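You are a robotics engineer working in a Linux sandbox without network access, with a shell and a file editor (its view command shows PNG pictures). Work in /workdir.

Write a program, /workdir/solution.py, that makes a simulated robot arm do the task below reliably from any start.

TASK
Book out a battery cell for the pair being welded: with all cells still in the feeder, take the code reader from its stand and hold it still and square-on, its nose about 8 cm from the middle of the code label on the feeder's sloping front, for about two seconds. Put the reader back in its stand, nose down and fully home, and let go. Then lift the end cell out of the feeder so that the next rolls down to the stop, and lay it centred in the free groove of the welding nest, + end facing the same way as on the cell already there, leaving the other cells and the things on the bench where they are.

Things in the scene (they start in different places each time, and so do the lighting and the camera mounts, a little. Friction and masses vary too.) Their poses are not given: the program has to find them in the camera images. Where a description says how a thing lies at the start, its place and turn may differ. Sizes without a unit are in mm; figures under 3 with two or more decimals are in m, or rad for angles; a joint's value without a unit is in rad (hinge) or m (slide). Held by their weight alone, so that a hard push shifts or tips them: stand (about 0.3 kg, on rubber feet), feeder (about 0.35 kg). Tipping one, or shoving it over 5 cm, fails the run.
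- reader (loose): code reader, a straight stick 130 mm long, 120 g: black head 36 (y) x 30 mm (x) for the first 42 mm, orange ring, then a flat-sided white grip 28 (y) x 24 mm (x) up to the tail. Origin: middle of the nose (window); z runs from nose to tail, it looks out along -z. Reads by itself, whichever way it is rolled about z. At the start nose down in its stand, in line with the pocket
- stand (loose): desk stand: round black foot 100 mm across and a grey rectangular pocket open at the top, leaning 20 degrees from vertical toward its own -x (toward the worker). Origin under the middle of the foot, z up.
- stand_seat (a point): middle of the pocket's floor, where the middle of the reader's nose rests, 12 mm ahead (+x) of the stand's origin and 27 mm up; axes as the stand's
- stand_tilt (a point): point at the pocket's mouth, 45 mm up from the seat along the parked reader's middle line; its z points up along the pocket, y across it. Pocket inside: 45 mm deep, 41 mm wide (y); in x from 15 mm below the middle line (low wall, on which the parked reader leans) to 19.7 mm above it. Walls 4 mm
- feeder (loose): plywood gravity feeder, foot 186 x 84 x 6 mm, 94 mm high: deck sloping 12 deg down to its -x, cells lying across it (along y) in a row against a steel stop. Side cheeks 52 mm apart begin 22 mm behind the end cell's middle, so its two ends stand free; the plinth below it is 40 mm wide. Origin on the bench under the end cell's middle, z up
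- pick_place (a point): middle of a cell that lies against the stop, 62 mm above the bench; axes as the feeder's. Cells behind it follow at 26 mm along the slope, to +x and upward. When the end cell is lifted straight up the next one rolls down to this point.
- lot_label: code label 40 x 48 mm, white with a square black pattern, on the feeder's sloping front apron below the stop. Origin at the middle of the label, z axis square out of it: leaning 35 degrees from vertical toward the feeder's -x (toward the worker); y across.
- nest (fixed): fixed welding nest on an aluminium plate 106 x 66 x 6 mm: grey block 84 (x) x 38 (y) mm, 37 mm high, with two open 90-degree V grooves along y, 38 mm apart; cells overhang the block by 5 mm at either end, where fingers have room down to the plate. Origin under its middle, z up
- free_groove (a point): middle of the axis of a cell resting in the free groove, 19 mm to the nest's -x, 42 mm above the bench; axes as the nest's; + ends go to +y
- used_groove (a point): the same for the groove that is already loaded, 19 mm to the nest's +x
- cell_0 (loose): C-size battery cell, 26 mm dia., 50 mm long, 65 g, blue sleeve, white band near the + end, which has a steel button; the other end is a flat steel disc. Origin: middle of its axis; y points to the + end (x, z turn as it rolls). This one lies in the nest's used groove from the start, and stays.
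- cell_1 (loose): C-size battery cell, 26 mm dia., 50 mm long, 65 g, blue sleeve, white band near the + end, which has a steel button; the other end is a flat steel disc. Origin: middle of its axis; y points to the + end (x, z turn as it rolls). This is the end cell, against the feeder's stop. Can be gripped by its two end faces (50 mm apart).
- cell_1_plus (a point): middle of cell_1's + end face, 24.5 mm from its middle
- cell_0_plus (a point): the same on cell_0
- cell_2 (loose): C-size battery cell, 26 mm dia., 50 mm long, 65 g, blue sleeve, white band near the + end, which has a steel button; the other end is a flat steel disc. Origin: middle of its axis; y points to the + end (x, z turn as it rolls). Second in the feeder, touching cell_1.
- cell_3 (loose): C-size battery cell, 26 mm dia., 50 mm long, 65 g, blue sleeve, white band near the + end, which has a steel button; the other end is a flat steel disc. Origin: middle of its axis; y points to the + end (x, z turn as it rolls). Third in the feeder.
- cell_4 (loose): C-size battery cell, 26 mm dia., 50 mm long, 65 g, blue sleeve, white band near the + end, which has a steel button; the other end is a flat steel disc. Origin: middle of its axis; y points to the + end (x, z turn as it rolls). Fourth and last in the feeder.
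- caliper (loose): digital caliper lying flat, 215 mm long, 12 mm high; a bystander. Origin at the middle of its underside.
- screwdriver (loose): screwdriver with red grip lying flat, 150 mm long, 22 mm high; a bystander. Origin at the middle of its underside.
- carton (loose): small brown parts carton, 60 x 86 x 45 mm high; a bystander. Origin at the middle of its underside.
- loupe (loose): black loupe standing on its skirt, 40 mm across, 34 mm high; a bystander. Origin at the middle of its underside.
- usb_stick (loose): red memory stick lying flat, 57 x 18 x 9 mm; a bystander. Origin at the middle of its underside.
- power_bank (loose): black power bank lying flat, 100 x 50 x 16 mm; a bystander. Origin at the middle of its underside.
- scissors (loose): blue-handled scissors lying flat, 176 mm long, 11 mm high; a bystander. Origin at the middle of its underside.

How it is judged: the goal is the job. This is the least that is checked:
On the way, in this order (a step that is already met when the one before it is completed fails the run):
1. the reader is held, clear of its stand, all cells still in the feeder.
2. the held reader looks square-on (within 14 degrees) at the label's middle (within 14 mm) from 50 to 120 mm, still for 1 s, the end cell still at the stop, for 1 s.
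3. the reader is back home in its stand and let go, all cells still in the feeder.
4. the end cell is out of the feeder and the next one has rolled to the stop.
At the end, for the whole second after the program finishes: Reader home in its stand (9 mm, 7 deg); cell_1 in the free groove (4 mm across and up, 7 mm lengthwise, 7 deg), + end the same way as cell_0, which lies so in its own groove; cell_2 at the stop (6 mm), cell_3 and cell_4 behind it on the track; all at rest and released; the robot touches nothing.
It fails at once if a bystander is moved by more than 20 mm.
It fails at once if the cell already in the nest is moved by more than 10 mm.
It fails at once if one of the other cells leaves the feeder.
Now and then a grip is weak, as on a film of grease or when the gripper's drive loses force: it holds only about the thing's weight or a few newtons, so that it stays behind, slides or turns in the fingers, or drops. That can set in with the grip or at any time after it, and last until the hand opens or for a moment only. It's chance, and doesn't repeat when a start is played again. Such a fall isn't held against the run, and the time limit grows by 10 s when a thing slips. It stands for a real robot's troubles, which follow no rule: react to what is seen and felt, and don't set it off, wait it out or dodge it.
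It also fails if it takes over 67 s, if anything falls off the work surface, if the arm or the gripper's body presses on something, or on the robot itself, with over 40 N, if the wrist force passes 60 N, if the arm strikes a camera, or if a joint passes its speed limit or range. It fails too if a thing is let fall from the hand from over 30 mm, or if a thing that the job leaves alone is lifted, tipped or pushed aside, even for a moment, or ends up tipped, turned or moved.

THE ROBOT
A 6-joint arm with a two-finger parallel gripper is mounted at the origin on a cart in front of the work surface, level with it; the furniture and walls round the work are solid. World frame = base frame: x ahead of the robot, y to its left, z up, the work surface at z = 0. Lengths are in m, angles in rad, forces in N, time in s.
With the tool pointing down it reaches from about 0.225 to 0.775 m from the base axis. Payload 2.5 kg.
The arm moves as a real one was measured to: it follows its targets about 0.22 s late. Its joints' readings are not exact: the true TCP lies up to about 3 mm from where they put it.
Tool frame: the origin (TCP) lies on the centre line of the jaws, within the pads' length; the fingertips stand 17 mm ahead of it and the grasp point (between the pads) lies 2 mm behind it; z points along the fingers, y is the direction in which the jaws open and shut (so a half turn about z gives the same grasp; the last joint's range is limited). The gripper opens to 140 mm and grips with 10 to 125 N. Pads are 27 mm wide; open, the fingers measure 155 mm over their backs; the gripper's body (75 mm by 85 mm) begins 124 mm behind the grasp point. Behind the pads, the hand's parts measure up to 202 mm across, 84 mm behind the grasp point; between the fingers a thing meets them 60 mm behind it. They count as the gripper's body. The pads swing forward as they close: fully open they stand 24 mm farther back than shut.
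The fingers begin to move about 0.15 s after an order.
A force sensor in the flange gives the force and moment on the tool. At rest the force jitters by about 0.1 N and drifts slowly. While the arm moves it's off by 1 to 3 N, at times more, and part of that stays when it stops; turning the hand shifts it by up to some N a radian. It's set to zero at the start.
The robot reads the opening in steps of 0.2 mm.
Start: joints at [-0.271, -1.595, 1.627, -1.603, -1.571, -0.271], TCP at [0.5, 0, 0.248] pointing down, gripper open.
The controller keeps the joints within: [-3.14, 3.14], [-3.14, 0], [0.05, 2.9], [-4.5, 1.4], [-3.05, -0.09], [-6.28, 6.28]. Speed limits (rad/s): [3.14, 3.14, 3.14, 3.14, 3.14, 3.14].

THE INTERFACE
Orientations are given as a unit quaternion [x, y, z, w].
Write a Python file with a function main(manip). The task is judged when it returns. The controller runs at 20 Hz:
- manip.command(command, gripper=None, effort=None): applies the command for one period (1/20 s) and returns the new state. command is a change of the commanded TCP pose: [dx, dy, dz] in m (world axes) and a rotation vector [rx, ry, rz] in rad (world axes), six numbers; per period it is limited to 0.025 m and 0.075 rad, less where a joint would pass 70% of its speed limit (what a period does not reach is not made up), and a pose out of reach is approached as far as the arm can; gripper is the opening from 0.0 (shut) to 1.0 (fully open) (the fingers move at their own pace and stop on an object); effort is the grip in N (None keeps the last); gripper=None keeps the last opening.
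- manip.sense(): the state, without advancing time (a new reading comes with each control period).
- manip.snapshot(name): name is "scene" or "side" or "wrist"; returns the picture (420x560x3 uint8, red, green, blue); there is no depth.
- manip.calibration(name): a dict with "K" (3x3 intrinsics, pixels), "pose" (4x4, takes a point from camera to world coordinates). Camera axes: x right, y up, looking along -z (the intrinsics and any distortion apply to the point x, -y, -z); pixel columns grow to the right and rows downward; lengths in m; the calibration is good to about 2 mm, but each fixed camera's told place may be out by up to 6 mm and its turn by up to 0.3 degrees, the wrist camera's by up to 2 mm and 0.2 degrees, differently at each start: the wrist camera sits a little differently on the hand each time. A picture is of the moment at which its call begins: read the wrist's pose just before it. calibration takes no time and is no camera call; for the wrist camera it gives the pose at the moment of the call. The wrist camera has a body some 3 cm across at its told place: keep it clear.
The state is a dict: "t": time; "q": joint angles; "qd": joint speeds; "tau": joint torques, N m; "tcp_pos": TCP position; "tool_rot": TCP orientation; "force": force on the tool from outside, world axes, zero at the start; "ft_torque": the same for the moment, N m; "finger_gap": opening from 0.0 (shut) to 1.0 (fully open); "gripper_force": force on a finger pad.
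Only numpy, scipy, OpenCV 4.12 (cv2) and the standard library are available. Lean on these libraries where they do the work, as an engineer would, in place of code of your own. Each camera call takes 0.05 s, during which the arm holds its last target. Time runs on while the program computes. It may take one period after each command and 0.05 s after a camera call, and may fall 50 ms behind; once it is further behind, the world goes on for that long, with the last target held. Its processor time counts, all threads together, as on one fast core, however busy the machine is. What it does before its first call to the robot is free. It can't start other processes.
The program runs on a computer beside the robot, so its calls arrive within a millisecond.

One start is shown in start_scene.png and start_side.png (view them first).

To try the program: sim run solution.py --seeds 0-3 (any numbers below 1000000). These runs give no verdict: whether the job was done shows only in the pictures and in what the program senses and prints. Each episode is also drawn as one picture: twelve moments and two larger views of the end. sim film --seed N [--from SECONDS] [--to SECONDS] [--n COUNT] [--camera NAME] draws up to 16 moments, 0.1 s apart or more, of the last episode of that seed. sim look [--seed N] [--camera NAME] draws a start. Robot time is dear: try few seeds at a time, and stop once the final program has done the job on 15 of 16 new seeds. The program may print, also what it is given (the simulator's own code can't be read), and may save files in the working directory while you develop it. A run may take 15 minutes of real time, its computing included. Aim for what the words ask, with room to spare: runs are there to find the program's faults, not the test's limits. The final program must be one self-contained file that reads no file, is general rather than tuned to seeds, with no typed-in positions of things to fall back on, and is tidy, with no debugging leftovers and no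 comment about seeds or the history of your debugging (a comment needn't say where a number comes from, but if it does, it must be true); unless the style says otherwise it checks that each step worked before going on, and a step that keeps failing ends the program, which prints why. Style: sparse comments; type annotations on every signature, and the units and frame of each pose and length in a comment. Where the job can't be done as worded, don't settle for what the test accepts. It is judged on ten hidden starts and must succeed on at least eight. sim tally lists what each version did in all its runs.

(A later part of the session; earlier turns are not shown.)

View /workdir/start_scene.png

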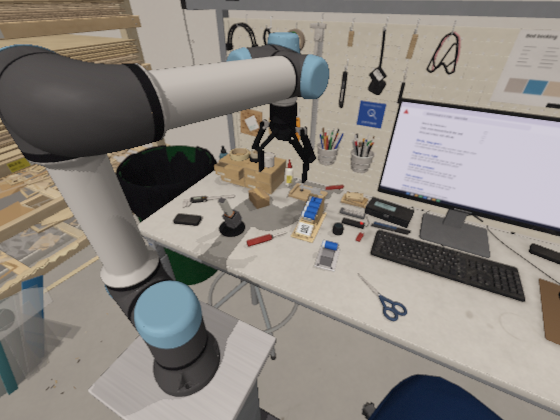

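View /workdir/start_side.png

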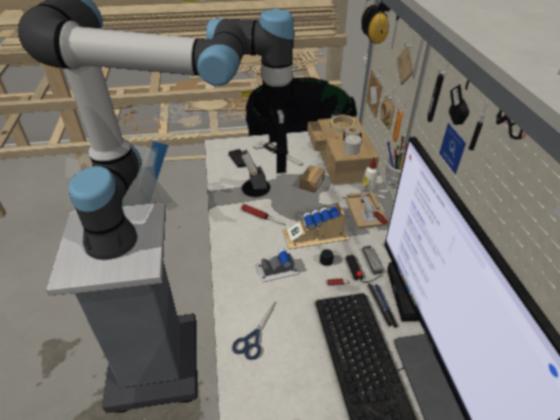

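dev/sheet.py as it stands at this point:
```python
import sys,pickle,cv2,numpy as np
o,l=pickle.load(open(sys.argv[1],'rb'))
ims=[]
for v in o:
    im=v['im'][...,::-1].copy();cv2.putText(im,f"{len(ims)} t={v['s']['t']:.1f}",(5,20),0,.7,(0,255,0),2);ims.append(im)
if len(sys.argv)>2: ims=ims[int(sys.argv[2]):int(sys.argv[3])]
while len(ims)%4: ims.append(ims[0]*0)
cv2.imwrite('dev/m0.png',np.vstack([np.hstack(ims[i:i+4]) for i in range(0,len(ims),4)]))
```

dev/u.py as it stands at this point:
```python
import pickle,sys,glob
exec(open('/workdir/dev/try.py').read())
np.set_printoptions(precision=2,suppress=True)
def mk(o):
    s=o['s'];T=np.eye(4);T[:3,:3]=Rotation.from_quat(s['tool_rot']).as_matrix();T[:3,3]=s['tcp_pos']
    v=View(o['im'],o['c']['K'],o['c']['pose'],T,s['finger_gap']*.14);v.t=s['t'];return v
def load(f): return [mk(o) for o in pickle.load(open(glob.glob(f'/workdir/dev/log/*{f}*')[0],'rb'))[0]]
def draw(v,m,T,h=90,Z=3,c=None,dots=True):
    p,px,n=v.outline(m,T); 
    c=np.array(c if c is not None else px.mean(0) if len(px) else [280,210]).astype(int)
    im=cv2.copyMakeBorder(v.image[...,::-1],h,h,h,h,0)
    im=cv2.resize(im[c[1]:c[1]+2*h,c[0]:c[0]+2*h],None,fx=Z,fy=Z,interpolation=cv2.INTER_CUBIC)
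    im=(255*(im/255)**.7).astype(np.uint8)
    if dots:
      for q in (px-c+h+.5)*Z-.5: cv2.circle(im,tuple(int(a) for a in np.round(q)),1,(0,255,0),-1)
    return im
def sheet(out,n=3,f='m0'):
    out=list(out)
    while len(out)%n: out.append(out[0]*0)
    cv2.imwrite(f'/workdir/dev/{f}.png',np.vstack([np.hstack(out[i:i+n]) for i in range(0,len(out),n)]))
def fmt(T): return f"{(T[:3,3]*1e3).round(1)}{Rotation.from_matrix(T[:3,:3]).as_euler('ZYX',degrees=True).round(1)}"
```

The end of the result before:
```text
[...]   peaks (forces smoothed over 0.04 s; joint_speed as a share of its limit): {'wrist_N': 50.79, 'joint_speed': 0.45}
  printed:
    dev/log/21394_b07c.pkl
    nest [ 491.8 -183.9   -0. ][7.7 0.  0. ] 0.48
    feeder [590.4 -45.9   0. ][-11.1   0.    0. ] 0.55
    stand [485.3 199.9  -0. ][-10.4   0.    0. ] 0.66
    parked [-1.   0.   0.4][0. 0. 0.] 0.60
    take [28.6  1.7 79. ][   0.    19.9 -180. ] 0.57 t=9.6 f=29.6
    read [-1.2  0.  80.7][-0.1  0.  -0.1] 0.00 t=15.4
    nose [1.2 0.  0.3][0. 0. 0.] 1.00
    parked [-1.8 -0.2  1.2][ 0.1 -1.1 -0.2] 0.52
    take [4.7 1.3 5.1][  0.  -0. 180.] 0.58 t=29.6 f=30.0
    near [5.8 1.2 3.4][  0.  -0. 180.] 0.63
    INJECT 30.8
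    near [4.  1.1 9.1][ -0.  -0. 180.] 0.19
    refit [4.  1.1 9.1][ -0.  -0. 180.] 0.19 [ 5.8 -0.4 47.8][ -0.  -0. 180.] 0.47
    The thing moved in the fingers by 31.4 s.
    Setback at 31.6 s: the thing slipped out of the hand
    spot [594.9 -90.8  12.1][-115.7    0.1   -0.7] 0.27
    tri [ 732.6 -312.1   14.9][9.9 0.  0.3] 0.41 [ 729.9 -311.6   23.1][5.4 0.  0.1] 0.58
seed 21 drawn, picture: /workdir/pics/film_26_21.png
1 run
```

```bash
cd /workdir; python3 dev/sheet.py dev/log/21394_b07c.pkl 24 40; python3 - <<'E'
import pickle,numpy as np
np.set_printoptions(precision=2,suppress=True,linewidth=170)
o,l=pickle.load(open('dev/log/21394_2f23.pkl','rb'))
for s in l[-40::5]+l[-1:]: print(round(s['t'],2),s['tcp_pos']*1e3,s['q'],s['force'])
o,l=pickle.load(open('dev/log/21394_6281.pkl','rb'))
for s in l[::12]:
  if 25<s['t']<42: print(round(s['t'],2),s['tcp_pos']*1e3,s['q'],s['force'])
E
```

View /workdir/dev/m0.png

View /workdir/pics/film_25_19.png

View /workdir/pics/film_27_22.png

```text
22.15 [309.38   8.97 157.38] [-0.75 -2.61  2.49 -1.78 -1.31 -0.67] [ 0.6  -0.04  0.22]
22.4 [309.77   8.53 102.65] [-0.77 -2.64  2.64 -1.91 -1.3  -0.67] [ 0.25 -0.46  0.14]
22.65 [309.56   8.74  69.1 ] [-0.77 -2.63  2.72 -2.   -1.3  -0.67] [-0.24  0.53 -0.66]
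22.9 [309.44   8.87  61.31] [-0.77 -2.63  2.74 -2.02 -1.3  -0.67] [0.31 0.65 0.  ]
23.15 [309.46   8.85  59.12] [-0.77 -2.63  2.75 -2.03 -1.3  -0.67] [0.31 0.66 0.49]
23.4 [309.45   8.86  52.26] [-0.77 -2.62  2.77 -2.05 -1.3  -0.67] [-0.06  0.71  0.24]
23.65 [309.46   8.85  44.12] [-0.77 -2.61  2.79 -2.08 -1.3  -0.67] [ 0.38  0.28 -0.27]
23.9 [309.46   8.85  35.8 ] [-0.77 -2.6   2.81 -2.11 -1.3  -0.67] [ 0.57  0.5  -0.12]
24.1 [309.41   8.88  29.3 ] [-0.77 -2.59  2.83 -2.14 -1.3  -0.67] [-0.56  0.52 -0.68]
25.07 [ 353.85 -163.61  210.11] [-0.78 -1.87  1.95 -1.65 -1.57 -0.78] [-0.96 -1.15  0.16]
26.14 [ 352.38 -183.45  209.79] [-0.83 -1.85  1.94 -1.67 -1.56 -0.83] [ 0.44 -0.36  0.12]
26.74 [ 341.75 -123.51  200.93] [-1.28 -2.29  2.28 -1.58 -1.07 -1.46] [ 0.85 -0.06 -1.06]
27.34 [ 344.7  -112.67  102.86] [-1.43 -2.37  2.59 -1.72 -0.94 -1.69] [ 2.38 -0.04 -0.82]
27.94 [ 344.57 -111.44   61.18] [-1.43 -2.31  2.69 -1.87 -0.94 -1.69] [ 1.58 -0.54 -0.66]
28.54 [ 344.58 -111.49   46.23] [-1.43 -2.28  2.72 -1.94 -0.94 -1.69] [ 1.07 -0.4   0.48]
29.14 [ 344.57 -111.42   27.56] [-1.43 -2.23  2.77 -2.03 -0.94 -1.69] [ 0.85 -0.22 -0.54]
29.74 [ 344.63 -111.48   25.83] [-1.43 -2.22  2.77 -2.04 -0.94 -1.69] [ 0.45 -0.2   1.35]
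30.39 [ 344.48 -111.34   32.56] [-1.43 -2.24  2.75 -2.01 -0.94 -1.69] [ 1.37 -0.27 -2.35]
30.99 [ 344.6  -112.03  103.4 ] [-1.43 -2.37  2.59 -1.71 -0.94 -1.69] [ 0.9  -0.46 -1.64]
31.59 [360.13 -96.4  132.09] [-1.05 -2.2   2.42 -1.9  -1.16 -1.27] [ 0.41 -0.8  -1.52]
32.19 [434.07 -53.32 174.57] [-0.34 -1.54  1.74 -1.56 -1.69 -0.58] [ 1.01 -0.81  0.14]
32.84 [449.1  -43.23 182.11] [-0.27 -1.41  1.58 -1.4  -1.75 -0.5 ] [-0.91 -0.9   0.4 ]
33.74 [449.16 -43.19 182.16] [-0.27 -1.41  1.57 -1.4  -1.75 -0.5 ] [-0.82 -0.56  0.15]
34.64 [449.16 -43.19 182.16] [-0.27 -1.41  1.57 -1.4  -1.75 -0.5 ] [-0.7  -0.94  0.31]
35.34 [449.33 -44.76 185.2 ] [-0.27 -1.41  1.56 -1.39 -1.75 -0.5 ] [ 0.08  0.04 -0.76]
35.94 [ 462.01 -145.45  193.5 ] [-0.39 -1.22  1.33 -1.21 -1.86 -0.53] [-0.74 -0.54  0.25]
36.54 [ 470.29 -194.91  188.23] [-0.44 -1.11  1.21 -1.13 -1.92 -0.54] [-0.24 -0.28  0.59]
37.19 [ 470.52 -194.49  185.63] [-0.44 -1.1   1.21 -1.13 -1.92 -0.53] [-0.45 -0.45  1.45]
37.84 [ 476.14 -193.14  169.04] [-0.43 -1.08  1.22 -1.17 -1.91 -0.52] [-0.61 -0.01  0.96]
38.44 [ 478.2  -192.75  163.34] [-0.43 -1.08  1.23 -1.18 -1.91 -0.52] [-0.57 -0.88  0.7 ]
39.04 [ 480.69 -192.3   156.31] [-0.43 -1.07  1.23 -1.19 -1.91 -0.52] [-0.5  -0.42  0.65]
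39.64 [ 483.7  -191.76  147.61] [-0.43 -1.06  1.24 -1.2  -1.91 -0.52] [-1.1  -0.07  0.19]
40.24 [ 489.35 -190.72  130.96] [-0.42 -1.04  1.25 -1.23 -1.91 -0.51] [-0.72 -0.58  0.37]
40.84 [ 491.21 -190.37  125.37] [-0.42 -1.03  1.25 -1.24 -1.91 -0.51] [-0.14 -0.92  0.67]
41.44 [ 491.73 -190.33  123.35] [-0.42 -1.03  1.25 -1.25 -1.91 -0.51] [-1.53 -0.12  3.38]
```

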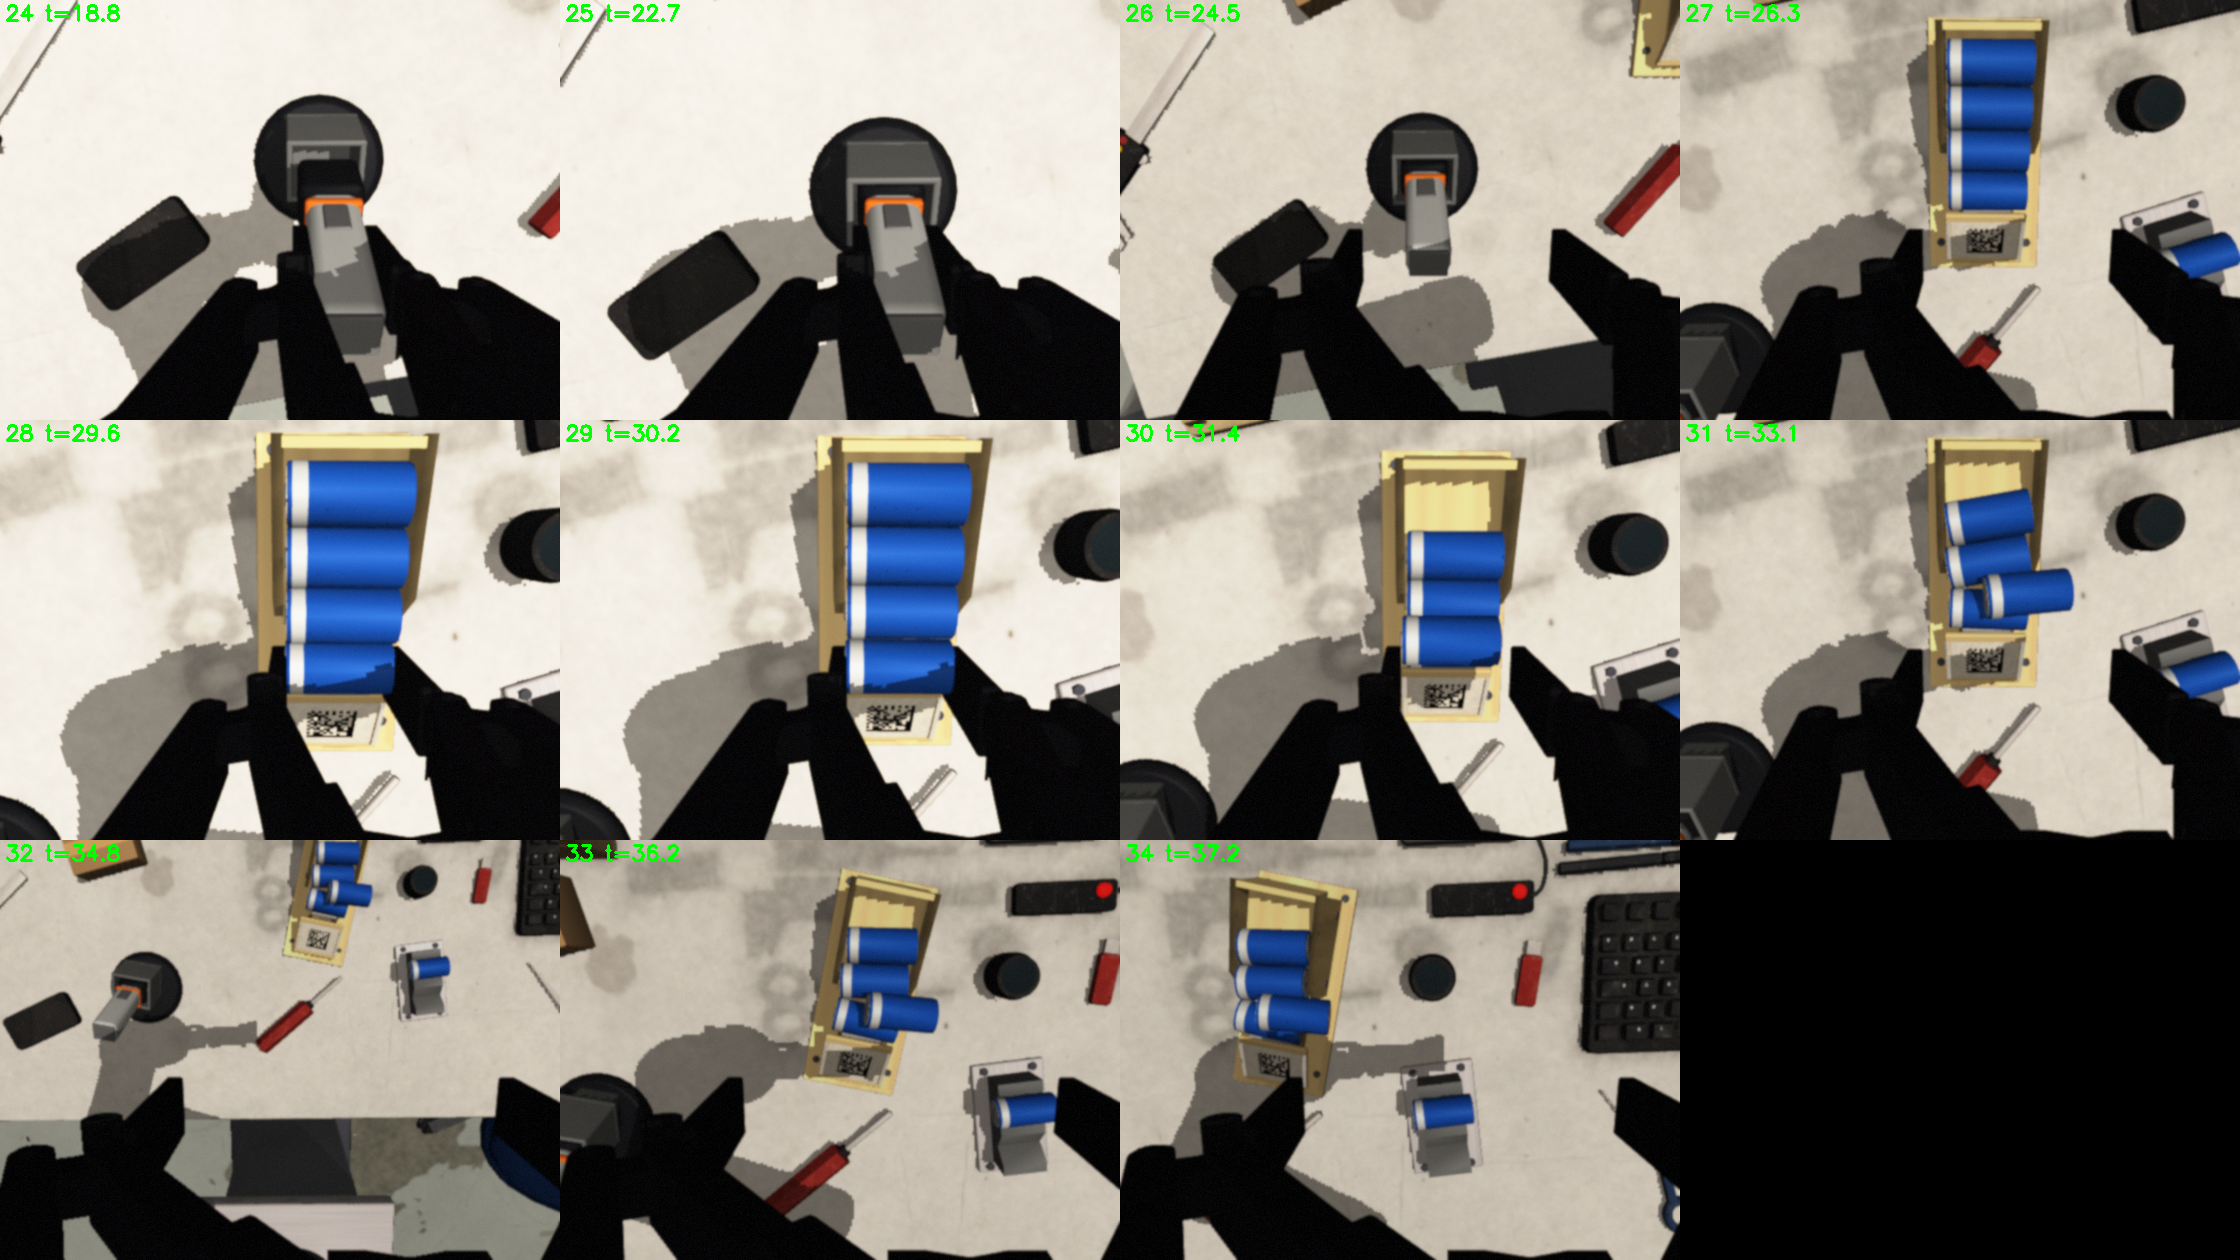

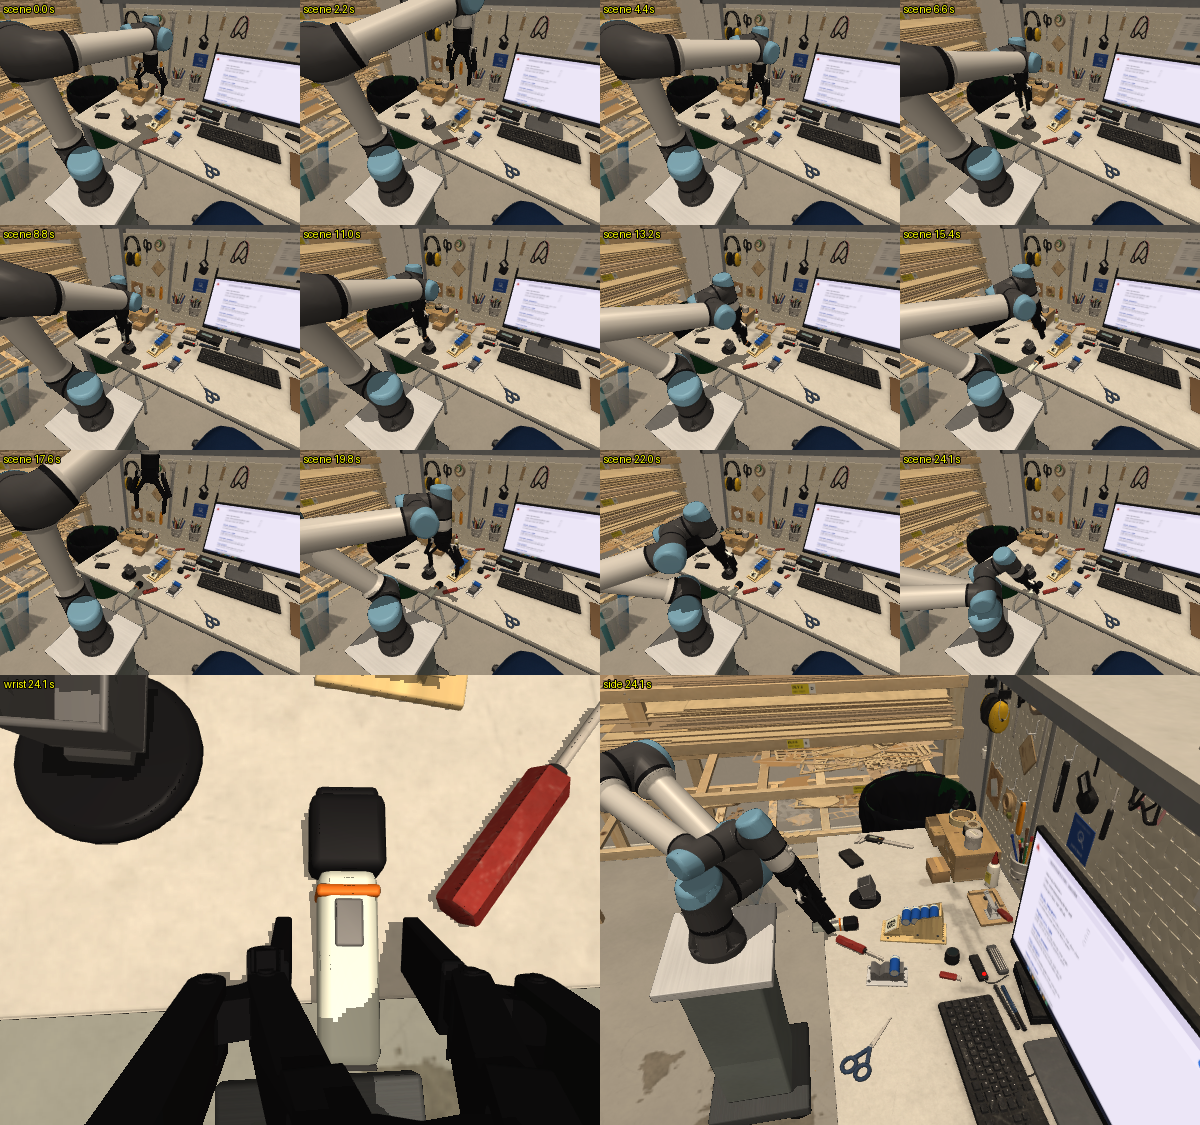

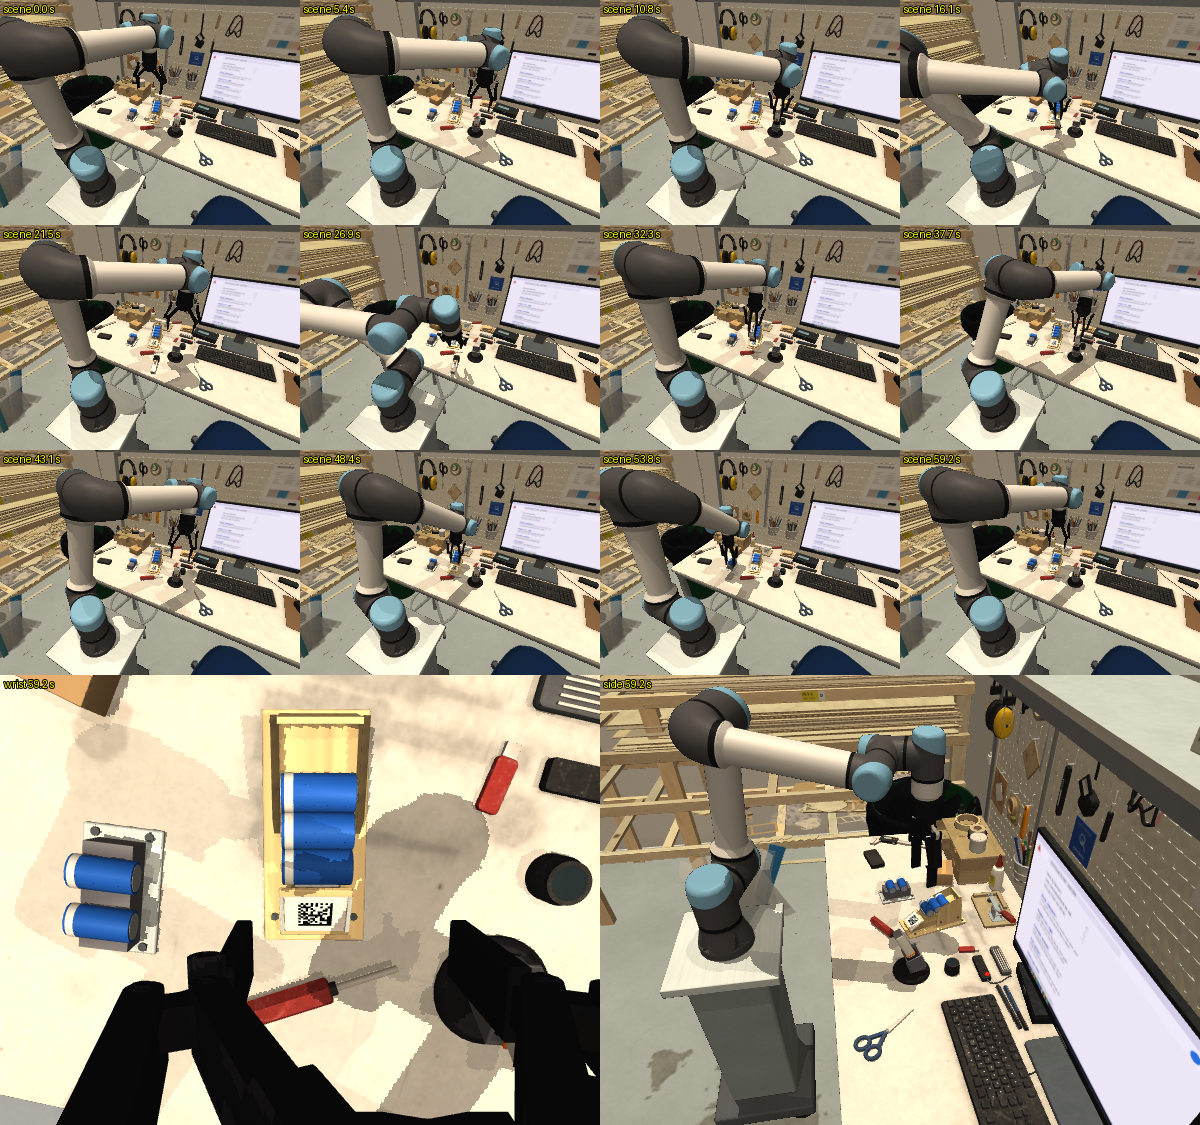

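```bash
cd /workdir; sim film --seed 22 --from 16.5 --to 19.5 --n 8 --camera side; cat > dev/t9.py <<'E'
from u import *
A=load('96ef');print([round(v.t,1) for v in A]);out=[]
st=find_stand(A[3])[0]
for v in [A[4],A[6],[v for v in A if 26<v.t<35 and v.gap>.06][0]]:
    s=refine([v],STAND,st)[0];v.screens.append((STAND,s))
    T,m=refine([v],READER,s@SEAT,np.array([2, 2, 2, 20, 20, 20]) * MM);print(fmt(inv(st)@s),fmt(inv(s@SEAT)@T),m);out.append(draw(v,READER,T))
H=pose(.0287,.0014,.0789,0,np.radians(20),np.pi)
for v in [v for v in A if 17<v.t<21.2][::1][:4:3]+[v for v in A if 21<v.t][:1]: out.append(draw(v,READER,v.tool@H))
C=load('6281');H=pose(-.0174,.0009,.1416,0,np.radians(-11.9),np.pi)
for v in [v for v in C if 12<v.t<18.5][::-1][:3]: out.append(draw(v,READER,v.tool@H))
sheet(out)
l=pickle.load(open(glob.glob('dev/log/*6281*')[0],'rb'))[1]
for s in l[::2]:
    if 16.5<s['t']<18.6: print(round(s['t'],2),s['tcp_pos']*1e3,s['force'],round(s['finger_gap']*140,1))
E
python3 dev/t9.py; ls -t pics | head -1
```

View /workdir/dev/m0.png

```text
picture: /workdir/pics/part_0_22.png
[1.2, 3.1, 4.4, 5.9, 6.0, 11.2, 14.2, 17.4, 18.2, 19.1, 21.1, 21.8, 22.0, 22.1, 22.3, 22.4, 22.6, 22.7, 22.9, 23.0, 23.2, 23.3, 23.5, 23.6, 23.8, 26.0, 27.0, 31.1, 32.9, 34.5, 37.8, 38.4, 39.5, 41.4, 46.2, 47.6]
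[ 0. -0.  0.][-0.1  0.   0. ] [-1.3 -0.1  0.2][ 0.1  0.2 -0.1] 0.5509098153858256
[ 0.6 -0.2  0. ][0.7 0.  0. ] [-0.1  1.4  0.1][ 0.1 -0.   0.2] 0.27366287004353507
[-1.  -0.2  0. ][1. 0. 0.] [ 0.8 -0.6 -0.9][-0.1  0.5 -0.6] 0.3989821214478089
16.55 [420.75 -98.33 153.31] [ 0.58 -0.42 -1.32] 25.1
16.65 [420.75 -98.33 152.34] [ 0.48 -0.38 -1.03] 25.1
16.75 [420.75 -98.32 151.26] [ 0.27 -0.32 -0.71] 25.1
16.85 [420.75 -98.32 150.13] [ 0.13 -0.24 -0.84] 25.1
16.95 [420.75 -98.32 148.98] [ 0.24 -0.11 -1.23] 25.1
17.05 [420.75 -98.32 147.82] [ 0.07 -0.72 -1.48] 25.1
17.15 [420.75 -98.33 146.67] [ 0.17 -0.68 -0.94] 25.1
17.25 [420.75 -98.32 145.51] [ 0.01 -0.59 -0.89] 25.1
17.35 [420.75 -98.32 144.35] [ 0.53 -0.65 -0.94] 25.1
17.45 [420.75 -98.32 143.18] [ 0.38 -0.29 -1.62] 25.1
17.55 [420.74 -98.32 142.02] [ 0.26 -0.88 -1.04] 25.1
17.65 [420.74 -98.32 140.86] [ 0.89 -0.41 -1.34] 25.1
17.75 [420.75 -98.32 139.7 ] [ 0.63 -0.65 -1.19] 25.1
17.85 [420.74 -98.32 138.53] [ 0.3  -0.33 -1.03] 25.1
17.95 [420.74 -98.32 137.41] [-0.14 -0.27 -0.81] 25.1
18.05 [420.73 -98.31 136.66] [ 0.34 -0.09 -1.16] 25.1
18.15 [420.74 -98.32 136.3 ] [ 0.41 -0.21 -1.16] 25.1
18.3 [420.74 -98.31 136.1 ] [ 0.67 -0.04 -1.2 ] 25.1
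18.4 [420.78 -98.34 136.11] [ 0.66 -0.13  0.08] 35.0
18.5 [420.84 -98.37 136.16] [ 0.7  -0.15  0.2 ] 51.5
part_0_22.png
```

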